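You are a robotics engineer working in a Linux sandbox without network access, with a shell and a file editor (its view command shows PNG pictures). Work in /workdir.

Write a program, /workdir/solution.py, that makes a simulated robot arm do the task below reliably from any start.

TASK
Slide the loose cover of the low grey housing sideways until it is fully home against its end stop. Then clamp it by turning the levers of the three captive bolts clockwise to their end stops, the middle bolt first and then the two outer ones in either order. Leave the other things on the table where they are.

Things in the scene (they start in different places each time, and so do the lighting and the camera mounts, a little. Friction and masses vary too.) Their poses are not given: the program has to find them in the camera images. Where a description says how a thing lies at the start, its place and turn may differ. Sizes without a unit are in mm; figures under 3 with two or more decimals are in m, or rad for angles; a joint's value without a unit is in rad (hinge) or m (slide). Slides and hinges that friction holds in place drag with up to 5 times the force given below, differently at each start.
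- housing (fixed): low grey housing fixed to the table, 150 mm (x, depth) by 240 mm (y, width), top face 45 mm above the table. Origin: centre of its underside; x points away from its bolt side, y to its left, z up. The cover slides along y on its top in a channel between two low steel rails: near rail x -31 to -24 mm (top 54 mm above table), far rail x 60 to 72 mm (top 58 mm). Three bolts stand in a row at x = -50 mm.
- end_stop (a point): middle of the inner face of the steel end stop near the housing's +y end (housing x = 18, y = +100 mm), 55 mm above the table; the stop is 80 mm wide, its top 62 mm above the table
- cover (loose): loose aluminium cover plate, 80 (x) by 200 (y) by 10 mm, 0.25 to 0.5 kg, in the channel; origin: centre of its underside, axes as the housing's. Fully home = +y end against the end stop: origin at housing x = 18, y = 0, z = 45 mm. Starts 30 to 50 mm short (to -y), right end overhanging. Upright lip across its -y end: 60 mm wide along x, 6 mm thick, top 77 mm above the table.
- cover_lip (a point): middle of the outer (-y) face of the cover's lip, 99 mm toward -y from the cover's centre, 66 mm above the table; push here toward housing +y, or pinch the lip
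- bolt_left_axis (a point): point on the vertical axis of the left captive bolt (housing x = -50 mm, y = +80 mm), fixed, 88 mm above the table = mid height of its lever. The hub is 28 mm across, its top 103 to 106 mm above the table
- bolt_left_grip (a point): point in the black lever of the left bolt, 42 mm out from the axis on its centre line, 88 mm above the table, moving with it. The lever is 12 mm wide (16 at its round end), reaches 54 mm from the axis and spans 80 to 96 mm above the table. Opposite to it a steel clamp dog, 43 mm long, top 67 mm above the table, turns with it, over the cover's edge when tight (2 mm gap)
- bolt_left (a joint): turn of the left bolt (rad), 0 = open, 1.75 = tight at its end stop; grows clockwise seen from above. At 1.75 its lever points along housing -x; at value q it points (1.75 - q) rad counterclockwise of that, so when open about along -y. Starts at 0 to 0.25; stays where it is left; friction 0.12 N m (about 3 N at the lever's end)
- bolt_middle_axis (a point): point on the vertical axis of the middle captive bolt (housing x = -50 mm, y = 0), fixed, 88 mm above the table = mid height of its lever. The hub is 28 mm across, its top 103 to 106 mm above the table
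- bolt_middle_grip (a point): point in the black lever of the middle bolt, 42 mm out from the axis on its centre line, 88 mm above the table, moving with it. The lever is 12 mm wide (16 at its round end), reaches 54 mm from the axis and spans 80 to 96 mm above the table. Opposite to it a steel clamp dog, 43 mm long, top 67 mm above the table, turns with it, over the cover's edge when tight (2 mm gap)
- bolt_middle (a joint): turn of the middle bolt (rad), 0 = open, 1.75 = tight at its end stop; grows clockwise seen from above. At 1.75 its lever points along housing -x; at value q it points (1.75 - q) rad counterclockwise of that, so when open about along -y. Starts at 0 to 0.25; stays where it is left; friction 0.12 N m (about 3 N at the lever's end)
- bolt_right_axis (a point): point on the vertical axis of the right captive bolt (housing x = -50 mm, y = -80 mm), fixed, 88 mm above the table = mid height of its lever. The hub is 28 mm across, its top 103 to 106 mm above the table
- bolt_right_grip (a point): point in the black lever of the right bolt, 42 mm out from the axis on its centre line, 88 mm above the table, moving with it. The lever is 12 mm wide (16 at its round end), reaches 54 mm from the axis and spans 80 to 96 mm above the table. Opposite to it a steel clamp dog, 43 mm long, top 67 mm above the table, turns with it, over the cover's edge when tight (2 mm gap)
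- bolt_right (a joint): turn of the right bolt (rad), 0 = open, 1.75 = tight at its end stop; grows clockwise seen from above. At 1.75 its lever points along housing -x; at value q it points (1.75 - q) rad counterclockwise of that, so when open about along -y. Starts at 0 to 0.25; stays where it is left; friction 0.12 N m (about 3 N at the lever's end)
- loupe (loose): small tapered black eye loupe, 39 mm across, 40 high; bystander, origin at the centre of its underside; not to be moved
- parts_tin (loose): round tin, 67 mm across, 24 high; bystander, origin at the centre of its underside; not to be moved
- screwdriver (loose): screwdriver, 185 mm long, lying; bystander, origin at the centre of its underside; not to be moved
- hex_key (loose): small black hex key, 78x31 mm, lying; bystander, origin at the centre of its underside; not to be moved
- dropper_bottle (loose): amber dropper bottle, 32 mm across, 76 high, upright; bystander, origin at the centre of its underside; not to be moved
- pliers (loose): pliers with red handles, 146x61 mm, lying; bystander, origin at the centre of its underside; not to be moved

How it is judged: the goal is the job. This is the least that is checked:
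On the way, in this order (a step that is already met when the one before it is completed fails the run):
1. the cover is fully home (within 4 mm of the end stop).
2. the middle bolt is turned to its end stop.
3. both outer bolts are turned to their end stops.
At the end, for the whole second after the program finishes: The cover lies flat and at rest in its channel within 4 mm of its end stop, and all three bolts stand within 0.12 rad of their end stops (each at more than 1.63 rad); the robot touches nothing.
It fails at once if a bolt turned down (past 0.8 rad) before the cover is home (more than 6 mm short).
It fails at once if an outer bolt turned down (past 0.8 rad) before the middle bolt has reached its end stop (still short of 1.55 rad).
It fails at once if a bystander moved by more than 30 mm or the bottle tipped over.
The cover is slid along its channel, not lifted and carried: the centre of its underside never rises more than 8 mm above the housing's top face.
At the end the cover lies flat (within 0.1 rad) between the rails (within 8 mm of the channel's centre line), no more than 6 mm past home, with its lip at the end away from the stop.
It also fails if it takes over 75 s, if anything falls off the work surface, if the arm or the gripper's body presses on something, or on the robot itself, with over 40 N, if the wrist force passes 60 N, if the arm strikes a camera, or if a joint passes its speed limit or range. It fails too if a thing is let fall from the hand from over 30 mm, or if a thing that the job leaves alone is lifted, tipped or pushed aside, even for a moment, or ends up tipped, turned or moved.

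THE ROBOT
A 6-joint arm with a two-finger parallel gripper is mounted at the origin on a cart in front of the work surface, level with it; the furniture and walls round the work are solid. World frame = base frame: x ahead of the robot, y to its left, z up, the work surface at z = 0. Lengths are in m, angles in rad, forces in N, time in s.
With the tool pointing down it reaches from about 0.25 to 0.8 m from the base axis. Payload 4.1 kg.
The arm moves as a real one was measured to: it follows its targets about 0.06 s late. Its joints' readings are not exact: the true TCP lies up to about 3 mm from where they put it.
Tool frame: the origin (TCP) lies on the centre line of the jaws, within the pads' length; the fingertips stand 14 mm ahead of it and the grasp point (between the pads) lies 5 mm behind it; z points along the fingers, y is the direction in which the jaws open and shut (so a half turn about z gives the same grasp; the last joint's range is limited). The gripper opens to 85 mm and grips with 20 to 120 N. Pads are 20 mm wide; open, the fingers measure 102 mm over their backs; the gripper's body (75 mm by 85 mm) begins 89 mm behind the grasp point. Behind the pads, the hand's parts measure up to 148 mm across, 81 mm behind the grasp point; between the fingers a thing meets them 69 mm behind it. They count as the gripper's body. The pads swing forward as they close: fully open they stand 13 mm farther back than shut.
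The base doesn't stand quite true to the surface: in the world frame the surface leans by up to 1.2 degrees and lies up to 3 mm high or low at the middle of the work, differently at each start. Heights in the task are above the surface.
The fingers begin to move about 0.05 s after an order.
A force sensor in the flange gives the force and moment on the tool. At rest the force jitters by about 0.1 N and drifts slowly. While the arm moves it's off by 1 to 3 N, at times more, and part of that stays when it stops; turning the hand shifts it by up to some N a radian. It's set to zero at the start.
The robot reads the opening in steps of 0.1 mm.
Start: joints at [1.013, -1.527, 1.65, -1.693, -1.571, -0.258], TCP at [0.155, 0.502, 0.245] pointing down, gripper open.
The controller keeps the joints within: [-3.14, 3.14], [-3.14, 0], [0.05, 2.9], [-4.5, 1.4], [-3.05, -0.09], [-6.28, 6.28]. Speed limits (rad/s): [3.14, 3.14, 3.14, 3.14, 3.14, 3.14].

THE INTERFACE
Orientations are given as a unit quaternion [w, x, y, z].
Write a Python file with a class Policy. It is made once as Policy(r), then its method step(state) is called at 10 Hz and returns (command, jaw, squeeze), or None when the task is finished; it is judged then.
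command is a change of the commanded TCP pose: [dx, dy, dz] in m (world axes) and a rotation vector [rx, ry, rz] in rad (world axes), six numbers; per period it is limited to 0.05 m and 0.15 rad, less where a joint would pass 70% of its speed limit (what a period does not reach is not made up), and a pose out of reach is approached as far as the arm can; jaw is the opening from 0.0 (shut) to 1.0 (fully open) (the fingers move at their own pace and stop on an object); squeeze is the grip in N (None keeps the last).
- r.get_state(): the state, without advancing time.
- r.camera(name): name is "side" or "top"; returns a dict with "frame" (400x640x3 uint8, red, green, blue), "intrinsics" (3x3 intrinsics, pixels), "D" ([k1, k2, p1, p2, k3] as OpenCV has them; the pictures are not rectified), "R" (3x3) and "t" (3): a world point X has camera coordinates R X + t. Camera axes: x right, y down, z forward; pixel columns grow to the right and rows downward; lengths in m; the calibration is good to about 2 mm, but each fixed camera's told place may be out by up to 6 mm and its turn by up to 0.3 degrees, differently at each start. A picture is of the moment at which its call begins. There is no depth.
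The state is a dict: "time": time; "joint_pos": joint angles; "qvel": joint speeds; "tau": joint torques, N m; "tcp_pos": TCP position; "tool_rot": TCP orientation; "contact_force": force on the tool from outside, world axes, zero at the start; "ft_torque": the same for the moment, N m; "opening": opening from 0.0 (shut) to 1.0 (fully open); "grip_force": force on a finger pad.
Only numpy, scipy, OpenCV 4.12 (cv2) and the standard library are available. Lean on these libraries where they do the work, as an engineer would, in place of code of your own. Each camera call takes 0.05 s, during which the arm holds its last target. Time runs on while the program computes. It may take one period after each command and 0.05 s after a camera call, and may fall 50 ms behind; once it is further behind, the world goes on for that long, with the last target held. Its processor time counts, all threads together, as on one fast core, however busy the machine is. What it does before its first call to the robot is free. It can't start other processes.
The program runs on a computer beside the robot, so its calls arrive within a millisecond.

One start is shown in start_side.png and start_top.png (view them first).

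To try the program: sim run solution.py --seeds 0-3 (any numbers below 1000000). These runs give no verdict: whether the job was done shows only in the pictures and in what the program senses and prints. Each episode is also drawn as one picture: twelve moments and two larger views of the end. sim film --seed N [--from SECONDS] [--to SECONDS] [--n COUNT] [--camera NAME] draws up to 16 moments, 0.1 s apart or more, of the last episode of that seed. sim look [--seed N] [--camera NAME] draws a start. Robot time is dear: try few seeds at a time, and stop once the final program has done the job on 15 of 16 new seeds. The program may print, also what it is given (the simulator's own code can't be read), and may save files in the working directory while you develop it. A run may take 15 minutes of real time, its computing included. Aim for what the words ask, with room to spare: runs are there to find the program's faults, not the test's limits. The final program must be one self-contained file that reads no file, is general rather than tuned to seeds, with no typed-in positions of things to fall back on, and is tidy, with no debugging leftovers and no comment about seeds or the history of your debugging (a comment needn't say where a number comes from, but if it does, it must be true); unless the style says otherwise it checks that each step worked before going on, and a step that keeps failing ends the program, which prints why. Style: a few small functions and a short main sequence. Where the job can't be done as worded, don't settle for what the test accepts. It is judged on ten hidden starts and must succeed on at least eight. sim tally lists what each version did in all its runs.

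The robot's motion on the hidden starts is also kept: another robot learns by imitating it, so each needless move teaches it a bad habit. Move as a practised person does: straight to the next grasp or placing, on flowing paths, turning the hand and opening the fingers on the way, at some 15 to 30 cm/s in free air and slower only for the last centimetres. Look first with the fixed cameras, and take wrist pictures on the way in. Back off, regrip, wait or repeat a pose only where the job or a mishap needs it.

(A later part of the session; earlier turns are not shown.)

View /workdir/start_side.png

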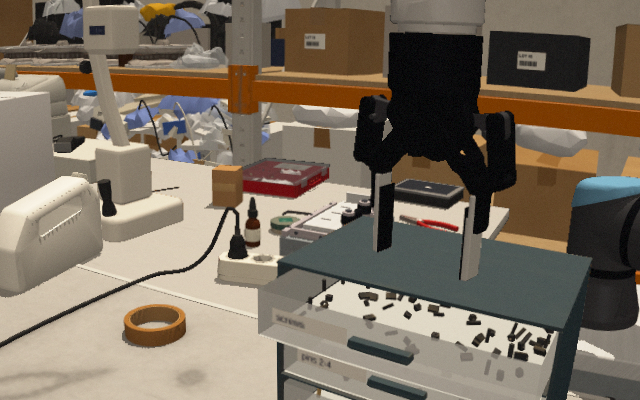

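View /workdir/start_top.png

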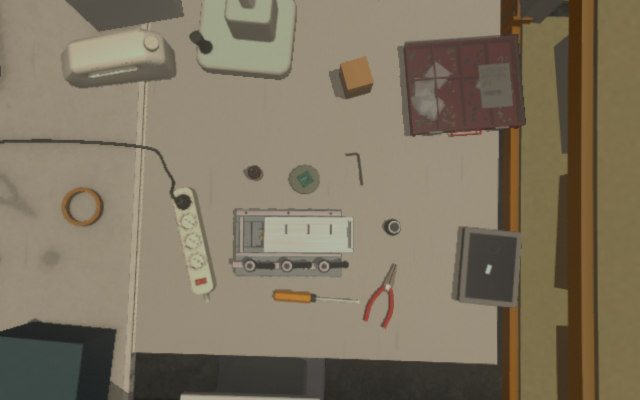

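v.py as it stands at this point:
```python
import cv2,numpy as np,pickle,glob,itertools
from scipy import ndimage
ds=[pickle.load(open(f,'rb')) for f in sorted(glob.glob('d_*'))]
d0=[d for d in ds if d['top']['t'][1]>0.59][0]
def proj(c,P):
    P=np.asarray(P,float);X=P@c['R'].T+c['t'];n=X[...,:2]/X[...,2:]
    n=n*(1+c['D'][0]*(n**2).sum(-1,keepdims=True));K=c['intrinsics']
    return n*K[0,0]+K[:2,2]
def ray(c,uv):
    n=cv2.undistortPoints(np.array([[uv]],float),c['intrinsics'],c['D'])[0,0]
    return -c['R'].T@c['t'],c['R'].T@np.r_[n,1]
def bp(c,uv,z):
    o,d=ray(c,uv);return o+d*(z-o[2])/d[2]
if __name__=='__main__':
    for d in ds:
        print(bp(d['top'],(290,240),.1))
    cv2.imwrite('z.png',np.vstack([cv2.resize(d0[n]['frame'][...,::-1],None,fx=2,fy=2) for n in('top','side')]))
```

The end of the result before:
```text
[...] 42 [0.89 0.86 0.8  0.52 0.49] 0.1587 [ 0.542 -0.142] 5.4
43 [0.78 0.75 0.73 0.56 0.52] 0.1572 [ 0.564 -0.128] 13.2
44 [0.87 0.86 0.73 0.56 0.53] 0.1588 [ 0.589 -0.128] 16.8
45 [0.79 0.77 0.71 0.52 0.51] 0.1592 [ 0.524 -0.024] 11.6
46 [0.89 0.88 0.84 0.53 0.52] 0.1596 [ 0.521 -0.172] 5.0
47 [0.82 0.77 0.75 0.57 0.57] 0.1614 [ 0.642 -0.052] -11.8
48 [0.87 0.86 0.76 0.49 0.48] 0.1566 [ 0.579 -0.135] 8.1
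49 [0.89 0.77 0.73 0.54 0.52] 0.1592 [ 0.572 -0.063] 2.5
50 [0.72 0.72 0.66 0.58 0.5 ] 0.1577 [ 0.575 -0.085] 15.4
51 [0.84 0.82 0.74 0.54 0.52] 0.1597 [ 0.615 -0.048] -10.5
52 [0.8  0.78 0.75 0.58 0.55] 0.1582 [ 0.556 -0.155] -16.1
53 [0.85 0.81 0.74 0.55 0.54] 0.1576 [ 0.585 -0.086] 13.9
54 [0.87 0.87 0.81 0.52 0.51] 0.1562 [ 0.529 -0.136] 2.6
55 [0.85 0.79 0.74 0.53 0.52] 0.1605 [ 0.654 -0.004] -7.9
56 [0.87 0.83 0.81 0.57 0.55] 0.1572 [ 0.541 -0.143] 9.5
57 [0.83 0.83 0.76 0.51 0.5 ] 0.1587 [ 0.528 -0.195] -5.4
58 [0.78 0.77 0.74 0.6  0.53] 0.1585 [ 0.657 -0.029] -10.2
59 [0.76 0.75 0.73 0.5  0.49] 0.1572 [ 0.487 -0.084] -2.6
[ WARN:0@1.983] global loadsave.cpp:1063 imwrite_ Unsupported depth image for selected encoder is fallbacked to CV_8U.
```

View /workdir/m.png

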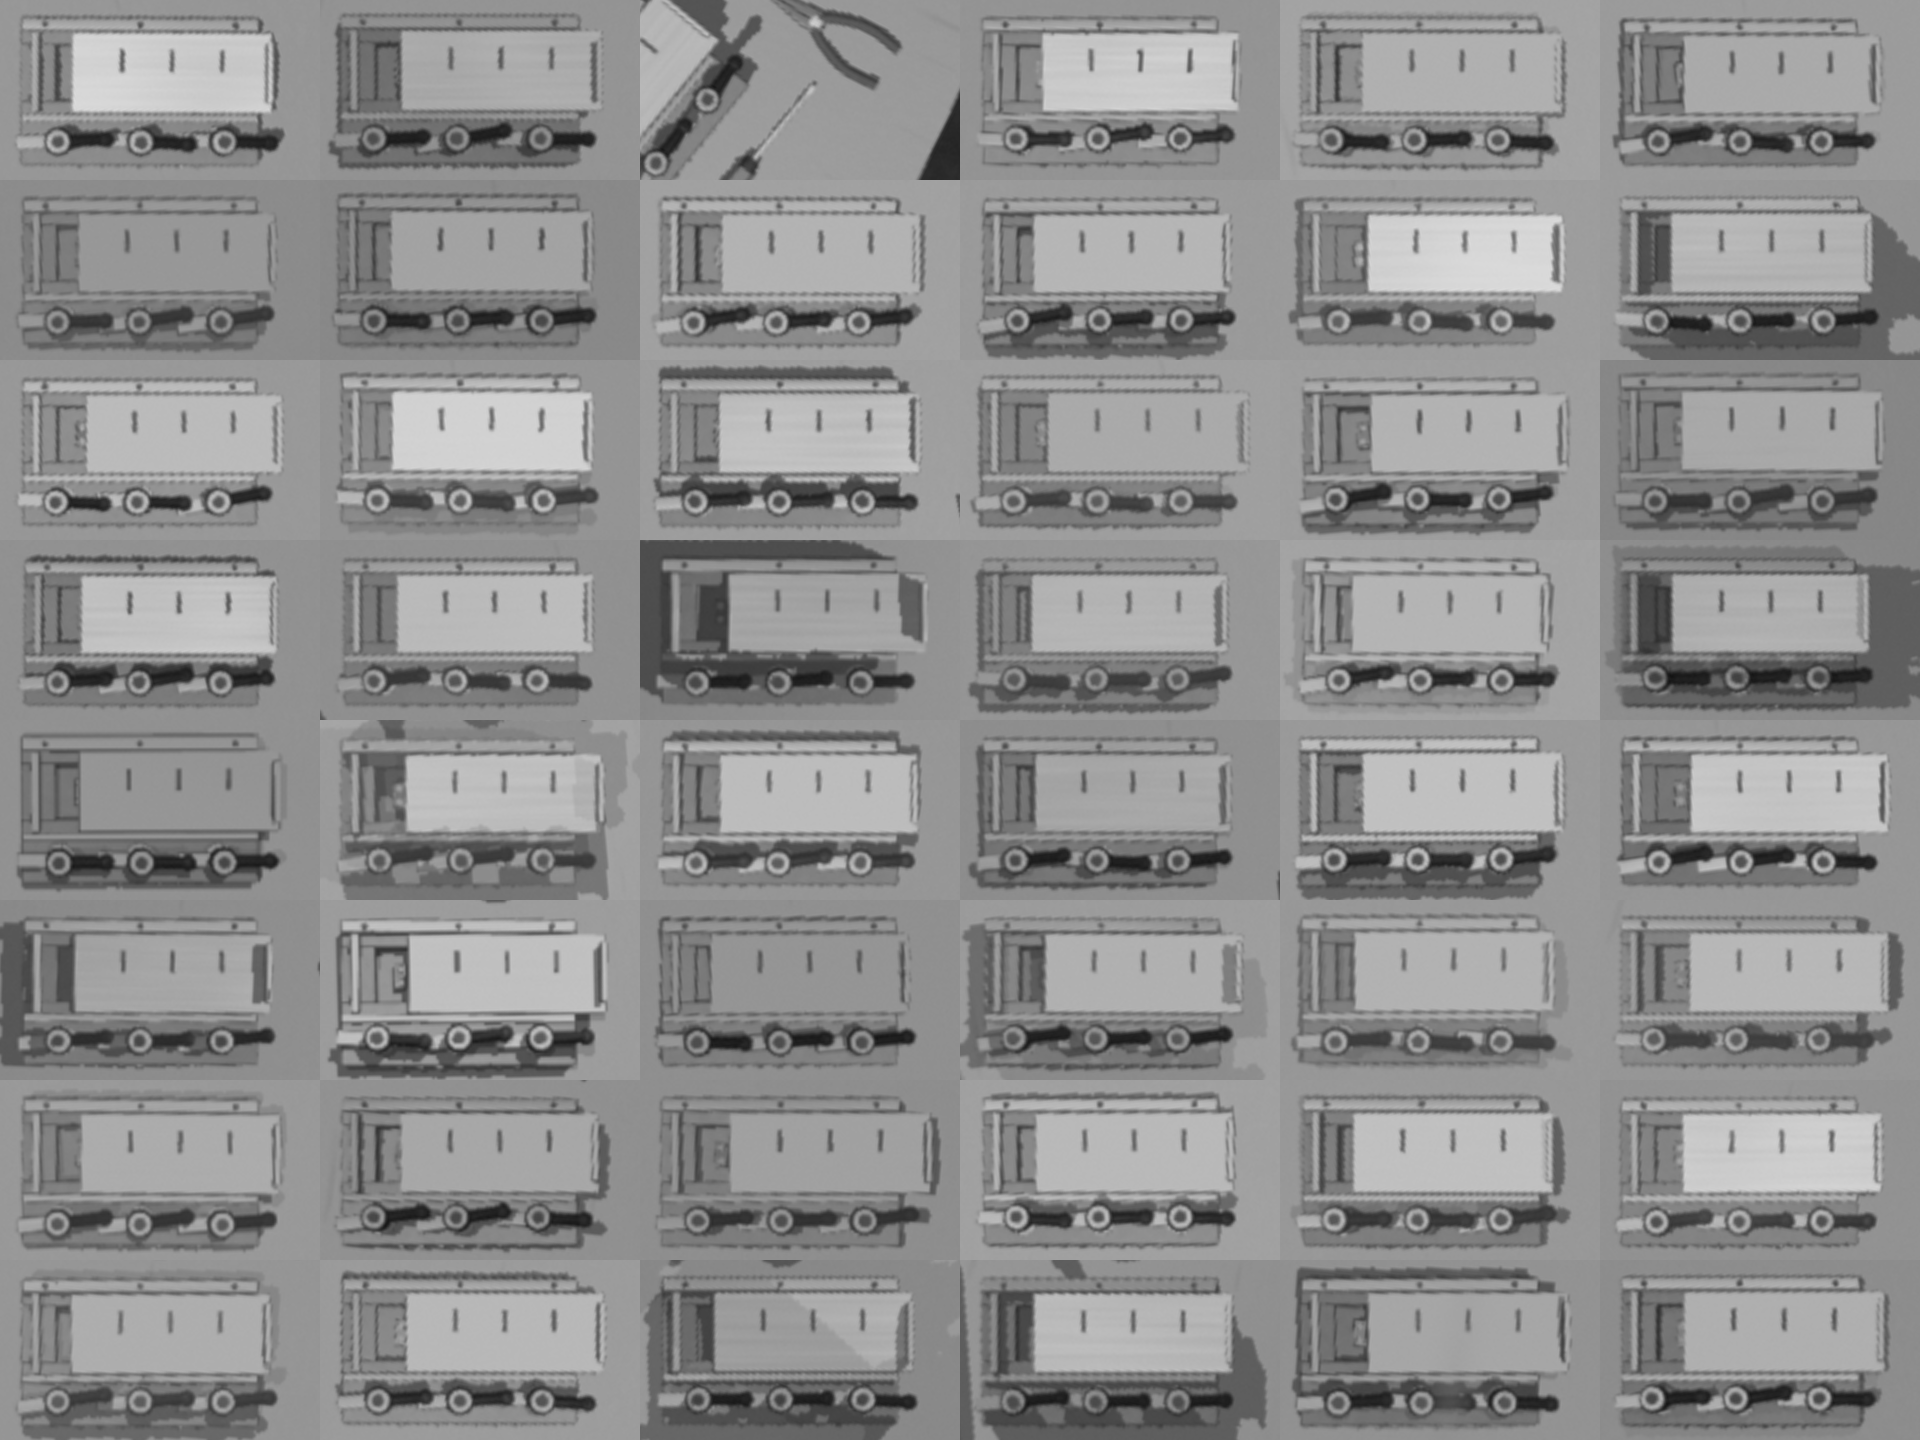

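```bash
cd /workdir; cat > solution.py <<'E'
"""Slide the cover home, then turn the three clamp levers to their end stops.

The top camera finds the housing, the cover and the levers. The shut fingers then push
the cover and each lever until the wrist's force sensor feels the end stop.
"""
from itertools import combinations

import cv2
import numpy as np
from scipy import ndimage
from scipy.interpolate import BSpline
from scipy.spatial.transform import Rotation

MM = 0.001
DT = 0.1
X, Y, Z = np.eye(3)

# The work, in the housing's frame.
BOLT_X, BOLT_PITCH = -50 * MM, 80 * MM
BOLTS = {"middle": 0.0, "right": -BOLT_PITCH, "left": BOLT_PITCH}  # y, in turning order
HUB_TOP, LEVER_TOP, COVER_TOP = 105 * MM, 96 * MM, 55 * MM
TIGHT = 1.75
KNOB_RADIUS = 8 * MM
COVER_X, LIP_Y = 18 * MM, -99 * MM
MARKS_Y = (50 * MM, 0.0, -50 * MM)  # dark marks across the cover, as seen in the pictures
MARKS_X = (33 * MM, 47 * MM)

# The shut fingers.
TIP_AHEAD = 14 * MM
HALF_WIDTH, HALF_THICKNESS = 10 * MM, 8.5 * MM

# The motion. Heights are the fingertips'.
LIP_HEIGHT, LEVER_HEIGHT, CLEAR_HEIGHT = 62 * MM, 80 * MM, 130 * MM
PUSH_RADIUS = 41 * MM
MARGIN = 16 * MM  # covers the errors of the camera's calibration and of the arm
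FAST, HOP, PUSH, CREEP = 0.30, 0.20, 0.06, 0.012
ACCEL, TURN_RATE = 0.6, 1.4
STOP_FORCE, BUMP_FORCE = 7.0, 35.0


class Failure(Exception):
    """A step that did not work."""


class Housing:
    """The housing's frame: an origin on the table and a turn about the vertical."""

    def __init__(self, origin, yaw):
        self.origin, self.yaw = np.array(origin, float), yaw
        self.axes = Rotation.from_euler("z", yaw).as_matrix()

    def to_world(self, points):
        return np.asarray(points) @ self.axes.T + self.origin

    def from_world(self, points):
        return (np.asarray(points) - self.origin) @ self.axes


# ---------------------------------------------------------------- seeing

def brightness(view, points):
    """The picture's grey values at a 2-D array of world points."""
    inside = points @ view["R"].T + view["t"]
    plane = inside[..., :2] / inside[..., 2:]
    plane *= 1 + view["D"][0] * np.sum(plane ** 2, axis=-1, keepdims=True)
    k = view["intrinsics"]
    pixels = (plane * np.diag(k)[:2] + k[:2, 2]).astype(np.float32)
    grey = cv2.cvtColor(view["frame"], cv2.COLOR_RGB2GRAY).astype(np.float32)
    return cv2.remap(grey, pixels, None, cv2.INTER_CUBIC, borderMode=cv2.BORDER_REPLICATE)


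def grid(xs, ys, z):
    return np.stack(np.meshgrid(xs, ys, z, indexing="ij"), axis=-1)[:, :, 0]


def lever_direction(q):
    """Unit vector along a lever at turn q, in the housing's frame."""
    angle = np.pi + TIGHT - np.asarray(q)
    return np.stack([np.cos(angle), np.sin(angle), 0 * angle], axis=-1)


def find_housing(view):
    """Find the row of three hubs within the arm's reach; each shows as a bright ring."""
    points = grid(np.arange(0.25, 0.8, MM), np.arange(-0.45, 0.45, MM), HUB_TOP)
    radius = np.hypot(*np.mgrid[-15:16, -15:16])
    ring = np.select([radius < 5.5, radius < 11, radius < 14], [0.35, 1.0, 0.1], 0.4)
    ring = cv2.GaussianBlur(ring.astype(np.float32), (0, 0), 1.2)
    match = cv2.matchTemplate(brightness(view, points), ring, cv2.TM_CCOEFF_NORMED)
    peaks = np.argwhere((match == ndimage.maximum_filter(match, 21)) & (match > 0.4))
    peaks = sorted(map(tuple, peaks), key=lambda p: -match[p])[:15]
    rows = []
    for trio in combinations(peaks, 3):
        right, middle, left = sorted((points[i + 15, j + 15] for i, j in trio), key=lambda p: p[1])
        if (abs(np.linalg.norm(left - right) - 2 * BOLT_PITCH) < 6 * MM
                and np.linalg.norm((left + right) / 2 - middle) < 3 * MM):
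            rows.append((sum(match[p] for p in trio), left - right, (left + middle + right) / 3))
    if not rows:
        raise Failure("the three bolts are not to be seen")
    _, along, centre = max(rows, key=lambda row: row[0])
    housing = Housing(centre * [1, 1, 0], np.arctan2(-along[0], along[1]))
    housing.origin = housing.to_world(-BOLT_X * X)
    return housing


def find_cover(view, housing, shifts, marks=MARKS_Y):
    """Which of the shifts from home along y puts the cover's marks on dark lines."""
    def shade(ys):
        strip = grid(np.linspace(*MARKS_X, 8), ys, COVER_TOP)
        return brightness(view, housing.to_world(strip)).mean(axis=0)

    contrast = np.mean([1 - shade(shifts + y) / np.minimum(shade(shifts + y - 5 * MM),
                                                           shade(shifts + y + 5 * MM))
                        for y in marks], axis=0)
    if contrast.max() < 0.12:
        raise Failure("the cover is not where it should be")
    return shifts[contrast.argmax()]


def find_lever(view, housing, bolt_y):
    """The turn of an open bolt: the one at which its black lever fits the picture best."""
    turns = np.arange(-0.05, 0.4, 0.01)
    spokes = lever_direction(turns[:, None] + np.linspace(-0.1, 0.1, 5))
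    points = spokes[:, :, None] * np.linspace(30 * MM, 50 * MM, 8)[:, None]
    points = points.reshape(len(turns), -1, 3) + [BOLT_X, bolt_y, LEVER_TOP]
    return np.clip(turns[brightness(view, housing.to_world(points)).mean(axis=1).argmin()], 0, 0.25)


# ---------------------------------------------------------------- moving

class Hand:
    """The shut fingers, pointing down. A pose is [x, y, z, turn] of their tip in the
    housing's frame; at turn 0 the jaws' line lies along the housing's x."""

    def __init__(self, state, housing):
        self.state, self.housing, self.speed = state, housing, 0.0
        jaws = Rotation.from_quat(state["tool_rot"], scalar_first=True).apply(Y) @ housing.axes
        self.pose = np.append(self.tip(), np.arctan(jaws[1] / jaws[0]))

    def tip(self):
        return self.housing.from_world(self.state["tcp_pos"] - TIP_AHEAD * Z)

    def force(self):
        return self.state["contact_force"] @ self.housing.axes

    def command(self, pose):
        change, self.pose = pose - self.pose, pose
        self.state = yield np.concatenate([self.housing.axes @ change[:3], change[3] * Z])

    def follow(self, path, speed, end_speed):
        """Run along a dense path of poses, slowing to end_speed at its end."""
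        steps = np.diff(path, axis=0)
        lengths = np.maximum(np.linalg.norm(steps[:, :3], axis=1), 1e-9)
        run = np.append(0, np.cumsum(lengths))
        speeds = np.minimum.reduce([
            np.full(len(steps), speed),
            TURN_RATE * lengths / np.maximum(abs(steps[:, 3]), 1e-9),
            np.sqrt(self.speed ** 2 + 2 * ACCEL * (run[:-1] + lengths / 2)),
            np.sqrt(end_speed ** 2 + 2 * ACCEL * (run[-1] - run[1:] + lengths / 2))])
        times = np.append(0, np.cumsum(lengths / speeds))
        for time in np.linspace(0, times[-1], int(np.ceil(times[-1] / DT)) + 1)[1:]:
            yield from self.command(np.array([np.interp(time, times, c) for c in path.T]))
            if np.linalg.norm(self.force()) > BUMP_FORCE:
                raise Failure("the hand ran into something")
        self.speed = end_speed

    def curve(self, corners, turn):
        """A smooth path from here that rounds the corners and ends on the last one,
        turning the hand once it is past the first."""
        corners = np.vstack([self.pose[:3], corners])
        knots = np.concatenate([[0, 0], np.linspace(0, 1, len(corners) - 1), [1, 1]])
        points = BSpline(knots, corners, 2)(np.linspace(0, 1, 200))
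        run = np.append(0, np.cumsum(np.linalg.norm(np.diff(points, axis=0), axis=1)))
        turns = np.interp(run, [12 * MM, run[-1] - 12 * MM], [self.pose[3], turn])
        return np.column_stack([points, turns])

    def press_to_stop(self, reach):
        """Creep along the housing's +y until the resistance rises above the sliding
        friction. Returns the tip's y there."""
        limit, resistances = self.pose[1] + reach, []
        while self.pose[1] < limit:
            yield from self.command(self.pose + np.append(CREEP * DT * Y, 0))
            resistances.append(-self.force()[1])
            if resistances[-1] > min(np.median(resistances) + STOP_FORCE, BUMP_FORCE):
                self.speed = 0.0
                return self.tip()[1]
        raise Failure("no end stop was felt")


# ---------------------------------------------------------------- the job

def slide_cover(robot, hand, shift):
    """Come down behind the lip and push the cover against its end stop."""
    home = np.array([COVER_X, LIP_Y - HALF_WIDTH, LIP_HEIGHT])
    behind = home + (shift - MARGIN) * Y
    start = hand.pose[:3]
    overhead = np.append(behind[:2], start[2])
    way_in = [(start + overhead) / 2, overhead, behind + 30 * MM * Z, behind, behind + 8 * MM * Y]
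    yield from hand.follow(hand.curve(way_in, 0.0), FAST, PUSH)
    near_home = np.append(home - 12 * MM * Y, 0.0)
    yield from hand.follow(np.linspace(hand.pose, near_home, 50), PUSH, CREEP)
    felt = yield from hand.press_to_stop(12 * MM + MARGIN)
    short = -find_cover(robot.camera("top"), hand.housing, np.arange(-20, 10, 0.5) * MM, MARKS_Y[:1])
    print(f"cover: stop felt {(felt - home[1]) / MM:+.1f} mm from where expected, "
          f"seen {short / MM:.1f} mm short")
    if short > 3 * MM:
        raise Failure("the cover stuck before its end stop")
    return felt - home[1]


def lever_pose(axis, q):
    """The hand's poses that lay the back of a finger against a lever at turn q."""
    along = lever_direction(q)
    tip = axis + PUSH_RADIUS * along + (KNOB_RADIUS + HALF_THICKNESS) * np.cross(Z, along)
    return np.concatenate([tip, (TIGHT - np.pi / 2 - np.asarray(q))[..., None]], axis=-1)


def turn_lever(hand, name, q, y_error, height):
    """Cross over at the given height, come down beside the lever and swing it to its stop."""
    axis = np.array([BOLT_X, BOLTS[name] + y_error, LEVER_HEIGHT])
    touch = lever_pose(axis, q)
    beside = touch[:3] + MARGIN * np.cross(Z, lever_direction(q))
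    free = hand.pose[:3] - 6 * MM * Y
    way_in = [free, np.append(free[:2], height), np.append(beside[:2], height), beside,
              (beside + touch[:3]) / 2]
    yield from hand.follow(hand.curve(way_in, touch[3]), HOP, PUSH)
    swing = lever_pose(axis, np.linspace(q, TIGHT - 0.15, 100))
    yield from hand.follow(np.vstack([hand.pose, swing]), PUSH, CREEP)
    felt = yield from hand.press_to_stop(15 * MM)
    short = (lever_pose(axis, TIGHT)[1] - felt) / PUSH_RADIUS
    print(f"{name} bolt: stop felt at {TIGHT - short:.2f} rad")
    if short > 0.1:
        raise Failure(f"the {name} bolt stuck before its end stop")


def withdraw(hand):
    free = hand.pose[:3] - 6 * MM * Y
    yield from hand.follow(hand.curve([free, np.append(free[:2], CLEAR_HEIGHT)], hand.pose[3]), HOP, 0.0)


def job(robot, state):
    view = robot.camera("top")
    housing = find_housing(view)
    shift = find_cover(view, housing, np.arange(-58, -22, 0.5) * MM)
    turns = {name: find_lever(view, housing, y) for name, y in BOLTS.items()}
    hand = Hand(state, housing)
    y_error = yield from slide_cover(robot, hand, shift)
    for name in BOLTS:
        height = 105 * MM if name == "middle" else 140 * MM
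        yield from turn_lever(hand, name, turns[name], y_error, height)
    yield from withdraw(hand)


class Policy:
    def __init__(self, robot):
        self.robot, self.job = robot, None

    def step(self, state):
        try:
            if self.job is None:
                self.job = job(self.robot, state)
                return next(self.job), 0.0, 40.0
            return self.job.send(state), 0.0, 40.0
        except StopIteration:
            return None
        except Failure as failure:
            print("Giving up:", failure)
            return None
E
cat > t.py <<'E'
from v import d0
from solution import *
import time
for s in range(60):
    c=dict(d0['top'],frame=cv2.imread(f'tops/{s}.png')[...,::-1].copy())
    t=time.time();h=find_housing(c)
    print(s,h.origin.round(3),round(h.yaw,2),round(find_cover(c,h,np.arange(-58,-22,.5)*MM)*1e3,1),[round(float(find_lever(c,h,y)),2) for y in BOLTS.values()],round(time.time()-t,2))
E
python3 t.py
cat > log.txt <<'E'

import pickle,time as _t
_LOG=[];_V=[];_H=[]
_c=Hand.command
def _cmd(self,pose):
    yield from _c(self,pose)
    import sys
    _H[:]=[self.housing.origin,self.housing.yaw]
    _LOG.append((sys._getframe(1).f_code.co_name,np.r_[self.state['time'],pose,self.tip(),self.force(),self.state['opening'],self.state['ft_torque']]))
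Hand.command=_cmd
_P=Policy
class _R:
    def __init__(s,r):s.r=r
    def camera(s,n):
        v=s.r.camera(n);_V.append(v);return v
class Policy(_P):
    def __init__(s,r):_P.__init__(s,_R(r))
    def step(s,st):
        o=_P.step(s,st)
        if o is None:
            n='/workdir/logs/%d.pkl'%(_t.time()*1000%1e9);print(n)
            pickle.dump((_LOG,_V,_H),open(n,'wb'))
        return o
E
cat > touch.txt <<'E'

def _probe(hand,d,reach):
    for i in range(3): yield from hand.command(hand.pose.copy())
    f0=hand.force()
    for i in range(int(reach/.001)):
        yield from hand.command(hand.pose+np.append(d*.001,0))
        if -(hand.force()-f0)@d>8: break
    print('touch',d,hand.tip()*1e3,hand.force()-f0)
    for i in range(3): yield from hand.command(hand.pose.copy())
    hand.speed=0
_job=job
def job(robot,state):
    view = robot.camera("top")
    h = find_housing(view);hand=Hand(state,h)
    p=np.array([.018,0,.085]);st=hand.pose[:3];o=np.append(p[:2],st[2])
    yield from hand.follow(hand.curve([(st+o)/2,o,p],0),FAST,0)
    yield from _probe(hand,-Z,.05)
    yield from hand.follow(np.linspace(hand.pose,hand.pose+[0,0,.03,0],30),HOP,0)
    yield from _probe(hand,-X,.07)
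    robot.camera('side');robot.camera('top')
    yield from hand.follow(np.linspace(hand.pose,hand.pose+[.01,0,0,0],30),HOP,0)
E
mkdir -p logs; cat solution.py touch.txt log.txt > dev.py; sim run dev.py --seeds 0-1
```

```text
0 [ 0.532 -0.161  0.   ] -0.29 -31.5 [0.24, 0.21, 0.13] 0.07
1 [ 0.594 -0.033  0.   ] 0.29 -40.5 [0.01, 0.19, 0.15] 0.05
2 [ 0.568 -0.074  0.   ] -0.22 -34.0 [0.14, 0.13, 0.07] 0.05
3 [ 0.617 -0.079  0.   ] 0.06 -40.0 [0.02, 0.09, 0.17] 0.05
4 [ 0.615 -0.015  0.   ] -0.22 -41.5 [0.16, 0.25, 0.23] 0.05
5 [ 0.544 -0.135  0.   ] -0.11 -41.0 [0.25, 0.17, 0.01] 0.05
6 [ 0.531 -0.116  0.   ] -0.1 -36.0 [0.02, 0.01, 0.17] 0.05
7 [ 0.576 -0.082  0.   ] -0.14 -31.0 [0.1, 0.07, 0.19] 0.05
8 [ 0.504 -0.037  0.   ] 0.2 -40.5 [0.11, 0.05, 0.02] 0.05
9 [ 0.567 -0.104  0.   ] 0.15 -31.0 [0.13, 0.12, 0.03] 0.05
10 [ 0.543 -0.139  0.   ] -0.18 -44.5 [0.24, 0.2, 0.09] 0.05
11 [ 0.554 -0.142  0.   ] -0.29 -31.0 [0.16, 0.1, 0.25] 0.05
12 [ 0.544 -0.068  0.   ] -0.22 -43.5 [0.22, 0.0, 0.23] 0.05
13 [ 0.563 -0.155  0.   ] -0.12 -31.0 [0.24, 0.08, 0.22] 0.05
14 [ 0.529 -0.113  0.   ] 0.24 -38.5 [0.1, 0.19, 0.07] 0.05
15 [ 0.576 -0.076  0.   ] -0.26 -47.0 [0.25, 0.2, 0.14] 0.05
16 [ 0.615 -0.072  0.   ] -0.09 -48.5 [0.21, 0.04, 0.04] 0.05
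17 [ 0.548 -0.109  0.   ] -0.06 -41.5 [0.0, 0.07, 0.18] 0.05
18 [ 0.531 -0.11   0.   ] -0.24 -38.5 [0.01, 0.08, 0.1] 0.05
19 [ 0.58  -0.031  0.   ] -0.24 -34.0 [0.22, 0.22, 0.06] 0.05
20 [ 0.513 -0.098  0.   ] 0.04 -46.5 [0.07, 0.16, 0.14] 0.05
21 [ 0.62  -0.048  0.   ] -0.27 -28.5 [0.18, 0.04, 0.25] 0.05
22 [ 0.577 -0.136  0.   ] 0.08 -29.5 [0.13, 0.13, 0.01] 0.05
23 [ 0.657 -0.086  0.   ] -0.26 -30.5 [0.11, 0.1, 0.18] 0.05
24 [ 0.501 -0.171  0.   ] -0.0 -38.5 [0.21, 0.15, 0.19] 0.04
25 [ 0.583 -0.172  0.   ] -0.1 -43.5 [0.03, 0.21, 0.05] 0.05
26 [ 0.493 -0.092  0.   ] 0.13 -38.0 [0.0, 0.11, 0.09] 0.05
27 [ 0.572 -0.057  0.   ] -0.12 -32.0 [0.25, 0.1, 0.08] 0.05
28 [ 0.607 -0.095  0.   ] -0.26 -42.0 [0.2, 0.07, 0.15] 0.05
29 [ 0.526 -0.166  0.   ] -0.14 -49.0 [0.03, 0.19, 0.0] 0.05
30 [ 0.553 -0.12   0.   ] 0.04 -32.0 [0.15, 0.07, 0.1] 0.05
31 [ 0.638 -0.117  0.   ] -0.02 -46.5 [0.11, 0.17, 0.25] 0.05
32 [ 0.535 -0.121  0.   ] -0.1 -29.0 [0.12, 0.08, 0.21] 0.05
33 [ 0.629 -0.032  0.   ] -0.13 -43.0 [0.15, 0.09, 0.06] 0.05
34 [ 0.534 -0.084  0.   ] 0.12 -33.5 [0.24, 0.22, 0.13] 0.05
35 [ 0.571 -0.021  0.   ] 0.27 -48.5 [0.23, 0.19, 0.2] 0.04
36 [ 0.467 -0.133  0.   ] -0.04 -40.0 [0.04, 0.1, 0.04] 0.05
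37 [ 0.641 -0.02   0.   ] 0.11 -39.0 [0.05, 0.24, 0.07] 0.04
38 [ 0.567 -0.166  0.   ] 0.08 -49.5 [0.15, 0.05, 0.11] 0.04
39 [ 0.665 -0.103  0.   ] -0.1 -33.5 [0.16, 0.2, 0.23] 0.04
40 [ 0.608 -0.082  0.   ] -0.29 -32.5 [0.19, 0.05, 0.16] 0.04
41 [ 0.536 -0.116  0.   ] 0.19 -41.5 [0.17, 0.18, 0.1] 0.04
42 [ 0.542 -0.142  0.   ] 0.09 -30.0 [0.13, 0.11, 0.05] 0.04
43 [ 0.564 -0.128  0.   ] 0.23 -44.5 [0.1, 0.25, 0.09] 0.04
44 [ 0.589 -0.128  0.   ] 0.29 -32.5 [0.17, 0.23, 0.18] 0.04
45 [ 0.524 -0.024  0.   ] 0.2 -32.5 [0.18, 0.16, 0.11] 0.04
46 [ 0.521 -0.172  0.   ] 0.09 -47.5 [0.19, 0.21, 0.12] 0.04
47 [ 0.642 -0.052  0.   ] -0.21 -43.5 [0.04, 0.18, 0.13] 0.04
48 [ 0.579 -0.135  0.   ] 0.14 -31.5 [0.06, 0.03, 0.21] 0.04
49 [ 0.572 -0.063  0.   ] 0.04 -48.0 [0.0, 0.22, 0.13] 0.04
50 [ 0.575 -0.085  0.   ] 0.27 -35.5 [0.08, 0.25, 0.12] 0.04
51 [ 0.615 -0.048  0.   ] -0.18 -44.0 [0.08, 0.22, 0.07] 0.04
52 [ 0.556 -0.155  0.   ] -0.28 -30.0 [0.24, 0.24, 0.04] 0.04
53 [ 0.585 -0.086  0.   ] 0.24 -36.5 [0.2, 0.07, 0.25] 0.04
54 [ 0.529 -0.136  0.   ] 0.04 -38.5 [0.24, 0.12, 0.25] 0.04
55 [ 0.654 -0.004  0.   ] -0.14 -33.0 [0.16, 0.11, 0.04] 0.04
56 [ 0.541 -0.143  0.   ] 0.17 -43.5 [0.05, 0.0, 0.14] 0.04
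57 [ 0.528 -0.195  0.   ] -0.09 -47.0 [0.07, 0.05, 0.06] 0.04
58 [ 0.657 -0.029  0.   ] -0.18 -44.5 [0.23, 0.14, 0.13] 0.04
59 [ 0.487 -0.084  0.   ] -0.04 -44.5 [0.21, 0.09, 0.01] 0.04
seed 0: ran (14.65 s)
  peaks (forces smoothed over 0.04 s; joint_speed as a share of its limit): {'wrist_N': 19.82, 'joint_speed': 0.25}
  printed:
    touch [-0. -0. -1.] [18.49242738 -0.07831743 58.40751525] [-3.32731529  1.0958818  17.73017085]
    touch [-1. -0. -0.] [-3.17647003e+01  1.24043101e-03  8.71468250e+01] [11.97993405  0.65358309 -7.17778553]
    /workdir/logs/213681478.pkl
seed 1: ran (14.15 s)
  peaks (forces smoothed over 0.04 s; joint_speed as a share of its limit): {'wrist_N': 13.27, 'joint_speed': 0.29}
  printed:
    touch [-0. -0. -1.] [18.18209983 -0.08361986 55.88636915] [-1.90323468  1.25727624  9.99862755]
    touch [-1. -0. -0.] [-2.68692512e+01  2.75701167e-02  8.51356362e+01] [10.03841124 -1.40546973 -4.8755567 ]
    /workdir/logs/213680616.pkl
seed 0 drawn, picture: /workdir/pics/film_4_0.png
seed 1 drawn, picture: /workdir/pics/film_4_1.png
2 run
```

```bash
cd /workdir; cat > show.py <<'E'
import pickle,sys,numpy as np
L,V,H=pickle.load(open(sys.argv[1],'rb'))
for n,r in L:
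    print(n[:5],'%5.2f'%r[0],'cmd',*['%6.1f'%x for x in r[1:4]*1e3],'%5.2f'%r[4],'tip',*['%6.1f'%x for x in r[5:8]*1e3],'F',*['%5.1f'%x for x in r[8:11]],'%.2f'%r[11])
E
python3 show.py logs/213681478.pkl
```

View /workdir/pics/film_4_0.png

```text
follo  0.15 cmd -545.8  522.7  231.2 -0.01 tip -548.6  525.2  231.1 F  -0.8   1.0  -0.1 0.93
follo  0.25 cmd -537.2  514.7  231.2 -0.01 tip -542.0  519.1  231.1 F  -0.3   0.7  -0.6 0.76
follo  0.35 cmd -524.3  502.7  231.2 -0.01 tip -531.4  509.3  231.1 F  -1.2   2.6   1.0 0.58
follo  0.45 cmd -506.9  486.6  231.2 -0.01 tip -516.3  495.5  231.1 F  -0.2   0.7   0.8 0.40
follo  0.55 cmd -485.6  466.9  231.2 -0.01 tip -497.1  477.8  231.2 F  -0.9   1.1  -2.0 0.23
follo  0.65 cmd -463.8  446.6  231.2 -0.01 tip -475.6  457.9  231.2 F  -1.3   2.0   0.4 0.05
follo  0.75 cmd -441.9  426.3  231.2 -0.01 tip -453.6  437.6  231.3 F  -2.1  -1.3   1.0 0.00
follo  0.85 cmd -420.0  406.0  231.2 -0.01 tip -431.7  417.3  231.3 F   0.8  -1.0   0.2 0.00
follo  0.95 cmd -398.1  385.7  231.2 -0.01 tip -409.8  397.0  231.2 F  -0.8  -1.2  -1.0 0.00
follo  1.05 cmd -376.2  365.4  231.2 -0.01 tip -388.0  376.7  231.2 F  -0.4   0.6  -0.1 0.00
follo  1.15 cmd -354.3  345.1  231.2 -0.01 tip -366.1  356.4  231.2 F   0.5   0.6  -0.3 0.00
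follo  1.25 cmd -332.4  324.8  231.2 -0.01 tip -344.2  336.2  231.2 F  -0.8   0.1   0.1 0.00
follo  1.35 cmd -310.5  304.5  231.2 -0.01 tip -322.3  315.9  231.3 F  -1.3   1.1  -2.1 0.00
follo  1.45 cmd -288.6  284.2  231.2 -0.01 tip -300.4  295.6  231.2 F  -0.1  -1.1  -0.4 0.00
follo  1.55 cmd -266.7  263.9  231.2 -0.01 tip -278.5  275.3  231.2 F  -0.9   1.4  -0.0 0.00
follo  1.65 cmd -244.8  243.6  231.2 -0.00 tip -256.7  255.0  231.2 F  -0.1   2.1   0.7 0.00
follo  1.75 cmd -222.9  223.3  231.2 -0.00 tip -234.8  234.7  231.2 F  -0.9   1.8  -1.2 0.00
follo  1.85 cmd -201.0  203.0  231.2 -0.00 tip -212.9  214.4  231.2 F   0.8   0.5  -0.9 0.00
follo  1.95 cmd -179.1  182.7  231.2 -0.00 tip -191.0  194.1  231.2 F   1.4   1.4  -1.0 0.00
follo  2.05 cmd -157.2  162.4  231.2 -0.00 tip -169.1  173.8  231.2 F   1.4   1.1   0.1 0.00
follo  2.15 cmd -135.3  142.1  231.2 -0.00 tip -147.2  153.5  231.3 F  -1.8   1.3  -0.9 0.00
follo  2.25 cmd -113.4  121.8  230.9 -0.00 tip -125.4  133.2  231.2 F  -0.1   0.5   1.2 0.00
follo  2.35 cmd  -91.6  101.6  229.0 -0.00 tip -103.4  112.9  230.2 F  -0.2   0.3  -0.8 0.00
follo  2.45 cmd  -69.9   81.5  224.5 -0.00 tip  -81.7   92.7  227.2 F  -1.2   1.6  -0.4 0.00
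follo  2.55 cmd  -48.8   61.9  216.7 -0.00 tip  -60.2   72.9  221.2 F  -0.4   0.3   0.0 0.00
follo  2.65 cmd  -28.8   43.4  204.6 -0.00 tip  -39.6   53.7  211.5 F   0.1   0.4   0.2 0.00
follo  2.75 cmd  -11.1   26.9  187.3 -0.00 tip  -20.5   36.0  197.1 F   0.0   1.6  -1.0 0.00
follo  2.85 cmd    3.0   13.9  164.5 -0.00 tip   -4.4   21.0  177.3 F   0.7  -1.3   1.3 0.00
follo  2.95 cmd   12.0    5.6  139.1 -0.00 tip    7.3   10.0  153.1 F   0.6   0.3   1.4 0.00
follo  3.05 cmd   16.0    1.8  117.2 -0.00 tip   13.8    3.7  129.0 F   0.7  -1.2   0.8 0.00
follo  3.15 cmd   17.6    0.4  100.7 -0.00 tip   16.6    1.1  109.5 F   0.1   0.1  -1.0 0.00
follo  3.25 cmd   18.0    0.0   90.1  0.00 tip   17.6    0.2   95.6 F   0.0  -0.3   0.6 0.00
follo  3.35 cmd   18.0    0.0   85.0  0.00 tip   17.8    0.0   87.6 F  -0.5  -0.9   0.2 0.00
_prob  3.45 cmd   18.0    0.0   85.0  0.00 tip   17.8    0.0   84.8 F  -0.9  -0.1  -0.3 0.00
_prob  3.55 cmd   18.0    0.0   85.0  0.00 tip   18.0    0.0   84.9 F  -0.9   0.0   0.1 0.00
_prob  3.65 cmd   18.0    0.0   85.0  0.00 tip   18.0   -0.0   85.0 F  -1.2   0.2   0.0 0.00
_prob  3.75 cmd   18.0    0.0   84.0  0.00 tip   18.0   -0.0   84.6 F  -0.9   0.3  -0.6 0.00
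_prob  3.85 cmd   18.0    0.0   83.0  0.00 tip   18.0   -0.0   83.6 F  -0.6  -0.2   0.2 0.00
_prob  3.95 cmd   18.0    0.0   82.0  0.00 tip   18.0    0.0   82.6 F  -0.9   0.1  -0.1 0.00
_prob  4.05 cmd   18.0    0.0   81.0  0.00 tip   18.0    0.0   81.6 F  -0.8   0.3  -0.0 0.00
_prob  4.15 cmd   18.0    0.0   80.0  0.00 tip   18.0   -0.0   80.6 F  -0.9   0.4   0.2 0.00
_prob  4.25 cmd   18.0    0.0   79.0  0.00 tip   18.0    0.0   79.6 F  -0.0   0.3   0.4 0.00
_prob  4.35 cmd   18.0    0.0   78.0  0.00 tip   18.0    0.0   78.6 F  -0.4  -0.3  -0.6 0.00
_prob  4.45 cmd   18.0    0.0   77.0  0.00 tip   18.0    0.0   77.6 F  -0.3   0.4  -0.7 0.00
_prob  4.55 cmd   18.0    0.0   76.0  0.00 tip   18.0    0.0   76.6 F  -0.2   0.5   0.2 0.00
_prob  4.65 cmd   18.0    0.0   75.0  0.00 tip   18.0   -0.0   75.6 F  -0.4   0.1  -0.1 0.00
_prob  4.75 cmd   18.0    0.0   74.0  0.00 tip   18.0    0.0   74.6 F  -0.5  -0.6   0.5 0.00
_prob  4.85 cmd   18.0    0.0   73.0  0.00 tip   18.0    0.0   73.6 F  -0.3  -0.5  -0.2 0.00
_prob  4.95 cmd   18.0    0.0   72.0  0.00 tip   18.0    0.0   72.6 F  -0.5   0.4  -0.3 0.00
_prob  5.05 cmd   18.0    0.0   71.0  0.00 tip   18.0    0.0   71.6 F  -0.7  -0.2   0.1 0.00
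_prob  5.15 cmd   18.0    0.0   70.0  0.00 tip   18.0   -0.0   70.6 F  -1.2  -0.5  -0.3 0.00
_prob  5.25 cmd   18.0    0.0   69.0  0.00 tip   18.0   -0.0   69.6 F  -0.6  -1.2   0.3 0.00
_prob  5.35 cmd   18.0    0.0   68.0  0.00 tip   18.0   -0.0   68.6 F  -0.5   0.4   0.7 0.00
_prob  5.45 cmd   18.0    0.0   67.0  0.00 tip   18.0   -0.0   67.6 F  -0.6  -0.2   0.4 0.00
_prob  5.55 cmd   18.0    0.0   66.0  0.00 tip   18.0    0.0   66.5 F  -0.3  -0.1   0.7 0.00
_prob  5.65 cmd   18.0    0.0   65.0  0.00 tip   18.0   -0.0   65.6 F  -1.0  -0.1   0.3 0.00
_prob  5.75 cmd   18.0    0.0   64.0  0.00 tip   18.0   -0.0   64.6 F   0.0  -0.3   0.1 0.00
_prob  5.85 cmd   18.0    0.0   63.0  0.00 tip   18.0   -0.0   63.6 F  -0.3   0.2  -0.2 0.00
_prob  5.95 cmd   18.0    0.0   62.0  0.00 tip   18.0    0.0   62.6 F   0.4  -0.0   0.0 0.00
_prob  6.05 cmd   18.0    0.0   61.0  0.00 tip   18.0    0.0   61.6 F  -0.5   0.1   0.2 0.00
_prob  6.15 cmd   18.0    0.0   60.0  0.00 tip   18.0   -0.0   60.6 F  -0.2   0.4  -0.2 0.00
_prob  6.25 cmd   18.0    0.0   59.0  0.00 tip   18.0   -0.0   59.5 F  -0.4   0.0  -0.2 0.00
_prob  6.35 cmd   18.0    0.0   58.0  0.00 tip   18.0   -0.0   58.6 F  -2.0   1.0   8.0 -0.00
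_prob  6.45 cmd   18.0    0.0   57.0  0.00 tip   18.5   -0.1   58.4 F  -4.5   1.3  17.7 -0.00
_prob  6.55 cmd   18.0    0.0   57.0  0.00 tip   18.8   -0.1   58.4 F  -4.7   1.1  19.4 -0.00
_prob  6.65 cmd   18.0    0.0   57.0  0.00 tip   18.7   -0.1   58.4 F  -4.6   1.0  18.5 0.00
_prob  6.75 cmd   18.0    0.0   57.0  0.00 tip   18.7   -0.1   58.4 F  -4.4   1.4  19.1 0.00
follo  6.85 cmd   18.0    0.0   60.0  0.00 tip   18.3   -0.0   58.9 F   0.1   0.4  -0.4 0.00
follo  6.95 cmd   18.0    0.0   67.0  0.00 tip   17.9    0.0   63.0 F  -0.9  -0.2   0.0 0.00
follo  7.05 cmd   18.0    0.0   77.0  0.00 tip   17.9    0.0   71.3 F  -0.3  -0.7  -0.0 0.00
follo  7.15 cmd   18.0    0.0   84.0  0.00 tip   18.1   -0.0   80.2 F  -0.3   0.5   0.8 0.00
follo  7.25 cmd   18.0    0.0   87.0  0.00 tip   18.2   -0.0   85.5 F  -0.3   0.3  -1.5 0.00
_prob  7.35 cmd   18.0    0.0   87.0  0.00 tip   18.1   -0.0   87.2 F   0.1   0.1  -0.4 0.00
_prob  7.45 cmd   18.0    0.0   87.0  0.00 tip   18.0   -0.0   87.0 F   0.2  -0.4  -0.8 0.00
_prob  7.55 cmd   18.0    0.0   87.0  0.00 tip   18.0   -0.0   87.0 F   0.1  -0.3  -0.7 0.00
_prob  7.65 cmd   17.0    0.0   87.0  0.00 tip   17.5    0.0   87.0 F   0.2  -0.4  -0.8 0.00
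_prob  7.75 cmd   16.0    0.0   87.0  0.00 tip   16.6   -0.0   87.0 F  -0.1   0.3  -1.0 0.00
_prob  7.85 cmd   15.0    0.0   87.0  0.00 tip   15.5    0.0   87.0 F   0.4   0.3  -0.5 0.00
_prob  7.95 cmd   14.0    0.0   87.0  0.00 tip   14.5   -0.0   87.0 F   0.1   0.4  -0.4 0.00
_prob  8.05 cmd   13.0    0.0   87.0  0.00 tip   13.5   -0.0   87.0 F   0.2   0.8  -0.6 0.00
_prob  8.15 cmd   12.0    0.0   87.0  0.00 tip   12.5   -0.0   87.0 F  -0.1   0.4  -0.1 0.00
_prob  8.25 cmd   11.0    0.0   87.0  0.00 tip   11.6   -0.0   87.0 F   0.0  -0.4   0.3 0.00
_prob  8.35 cmd   10.0    0.0   87.0  0.00 tip   10.6    0.0   87.0 F  -0.4  -0.7   0.8 0.00
_prob  8.45 cmd    9.0    0.0   87.0  0.00 tip    9.5   -0.0   87.0 F  -0.5   0.1   0.5 0.00
_prob  8.55 cmd    8.0    0.0   87.0  0.00 tip    8.5   -0.0   87.0 F  -0.2   0.1  -0.2 0.00
_prob  8.65 cmd    7.0    0.0   87.0  0.00 tip    7.5    0.0   87.0 F   0.1  -0.7  -0.5 0.00
_prob  8.75 cmd    6.0    0.0   87.0  0.00 tip    6.5    0.0   87.0 F   0.1   0.3  -0.4 0.00
_prob  8.85 cmd    5.0    0.0   87.0  0.00 tip    5.5   -0.0   87.0 F  -0.3   0.3  -0.5 0.00
_prob  8.95 cmd    4.0    0.0   87.0  0.00 tip    4.5    0.0   87.0 F  -0.9  -0.4  -0.1 0.00
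_prob  9.05 cmd    3.0    0.0   87.0  0.00 tip    3.5    0.0   87.0 F  -0.6  -0.9  -0.4 0.00
_prob  9.15 cmd    2.0    0.0   87.0  0.00 tip    2.5    0.0   87.0 F  -0.1  -0.2  -0.1 0.00
_prob  9.25 cmd    1.0    0.0   87.0  0.00 tip    1.5   -0.0   87.0 F  -0.3  -0.2   0.3 0.00
_prob  9.35 cmd   -0.0    0.0   87.0  0.00 tip    0.5   -0.0   87.0 F   0.5   0.1  -0.1 0.00
_prob  9.45 cmd   -1.0    0.0   87.0  0.00 tip   -0.5    0.0   87.0 F  -0.2   0.0  -0.2 0.00
_prob  9.55 cmd   -2.0    0.0   87.0  0.00 tip   -1.5   -0.0   87.0 F   0.1  -0.1  -0.4 0.00
_prob  9.65 cmd   -3.0    0.0   87.0  0.00 tip   -2.4   -0.0   87.0 F   0.2  -0.9   0.0 0.00
_prob  9.75 cmd   -4.0    0.0   87.0  0.00 tip   -3.5   -0.0   87.0 F  -0.0  -1.0  -0.3 0.00
_prob  9.85 cmd   -5.0    0.0   87.0  0.00 tip   -4.5   -0.0   87.0 F   0.4  -0.2   0.5 0.00
_prob  9.95 cmd   -6.0    0.0   87.0  0.00 tip   -5.4    0.0   87.0 F   0.0  -0.4   0.4 0.00
_prob 10.05 cmd   -7.0    0.0   87.0  0.00 tip   -6.4    0.0   87.0 F  -0.5  -0.1  -0.2 0.00
_prob 10.15 cmd   -8.0    0.0   87.0  0.00 tip   -7.5    0.0   87.0 F   0.1   0.6  -0.1 0.00
_prob 10.25 cmd   -9.0    0.0   87.0  0.00 tip   -8.5   -0.0   87.0 F  -0.4  -0.1   0.2 0.00
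_prob 10.35 cmd  -10.0    0.0   87.0  0.00 tip   -9.5    0.0   87.0 F   0.2  -0.5  -0.2 0.00
_prob 10.45 cmd  -11.0    0.0   87.0  0.00 tip  -10.4   -0.0   87.0 F  -0.2   0.5  -0.5 0.00
_prob 10.55 cmd  -12.0    0.0   87.0  0.00 tip  -11.5    0.0   87.0 F   0.0   0.4  -0.0 0.00
_prob 10.65 cmd  -13.0    0.0   87.0  0.00 tip  -12.5   -0.0   87.0 F   0.4   0.0   0.4 0.00
_prob 10.75 cmd  -14.0    0.0   87.0  0.00 tip  -13.4    0.0   87.0 F  -0.4  -0.1   0.3 0.00
_prob 10.85 cmd  -15.0    0.0   87.0  0.00 tip  -14.5    0.0   87.0 F  -0.3   0.0   0.1 0.00
_prob 10.95 cmd  -16.0    0.0   87.0  0.00 tip  -15.5    0.0   87.0 F   0.1   0.2  -0.3 0.00
_prob 11.05 cmd  -17.0    0.0   87.0  0.00 tip  -16.5    0.0   87.0 F   0.4   0.4  -0.4 0.00
_prob 11.15 cmd  -18.0    0.0   87.0  0.00 tip  -17.5   -0.0   87.0 F  -0.5  -0.1  -0.9 0.00
_prob 11.25 cmd  -19.0    0.0   87.0  0.00 tip  -18.5    0.0   87.0 F  -0.4  -0.2  -0.7 0.00
_prob 11.35 cmd  -20.0    0.0   87.0  0.00 tip  -19.5    0.0   87.0 F  -0.9  -0.2  -0.7 0.00
_prob 11.45 cmd  -21.0    0.0   87.0  0.00 tip  -20.5    0.0   87.0 F  -0.5  -0.1  -1.0 0.00
_prob 11.55 cmd  -22.0    0.0   87.0  0.00 tip  -21.5   -0.0   87.0 F  -0.2   0.5  -0.5 0.00
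_prob 11.65 cmd  -23.0    0.0   87.0  0.00 tip  -22.5    0.0   87.0 F  -0.2   0.4   0.2 0.00
_prob 11.75 cmd  -24.0    0.0   87.0  0.00 tip  -23.5    0.0   87.0 F   0.4  -0.5  -0.2 0.00
_prob 11.85 cmd  -25.0    0.0   87.0  0.00 tip  -24.5   -0.0   87.0 F   0.1  -0.3  -0.2 0.00
_prob 11.95 cmd  -26.0    0.0   87.0  0.00 tip  -25.5   -0.0   87.0 F   1.1   0.3  -0.8 0.00
_prob 12.05 cmd  -27.0    0.0   87.0  0.00 tip  -26.5    0.0   87.0 F   0.0  -0.0  -1.0 0.00
_prob 12.15 cmd  -28.0    0.0   87.0  0.00 tip  -27.5    0.0   87.0 F   0.8   0.1  -0.5 0.00
_prob 12.25 cmd  -29.0    0.0   87.0  0.00 tip  -28.4    0.0   87.0 F  -0.1   0.7  -0.3 0.00
_prob 12.35 cmd  -30.0    0.0   87.0  0.00 tip  -29.5   -0.0   87.0 F  -0.2   0.7  -0.2 0.00
_prob 12.45 cmd  -31.0    0.0   87.0  0.00 tip  -30.5    0.0   87.0 F  -0.7   0.1   0.0 0.00
_prob 12.55 cmd  -32.0    0.0   87.0  0.00 tip  -31.2   -0.0   87.1 F   4.9   0.5  -2.8 -0.00
_prob 12.65 cmd  -33.0    0.0   87.0  0.00 tip  -31.8    0.0   87.1 F  12.0   0.4  -7.9 -0.00
_prob 12.75 cmd  -33.0    0.0   87.0  0.00 tip  -32.0    0.0   87.2 F  14.8   0.0 -10.1 -0.00
_prob 12.85 cmd  -33.0    0.0   87.0  0.00 tip  -32.0    0.0   87.2 F  14.7   0.2  -9.8 -0.00
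_prob 12.95 cmd  -33.0    0.0   87.0  0.00 tip  -32.0   -0.0   87.2 F  14.6   0.3  -9.9 -0.00
follo 13.15 cmd  -30.6    0.0   87.0  0.00 tip  -31.2    0.1   87.1 F   5.6   0.6  -3.6 -0.00
follo 13.25 cmd  -25.4    0.0   87.0  0.00 tip  -28.3    0.0   87.0 F  -1.0  -0.0  -0.5 0.00
follo 13.35 cmd  -23.0    0.0   87.0  0.00 tip  -24.3   -0.0   87.1 F  -0.7  -0.1   0.3 0.00
```

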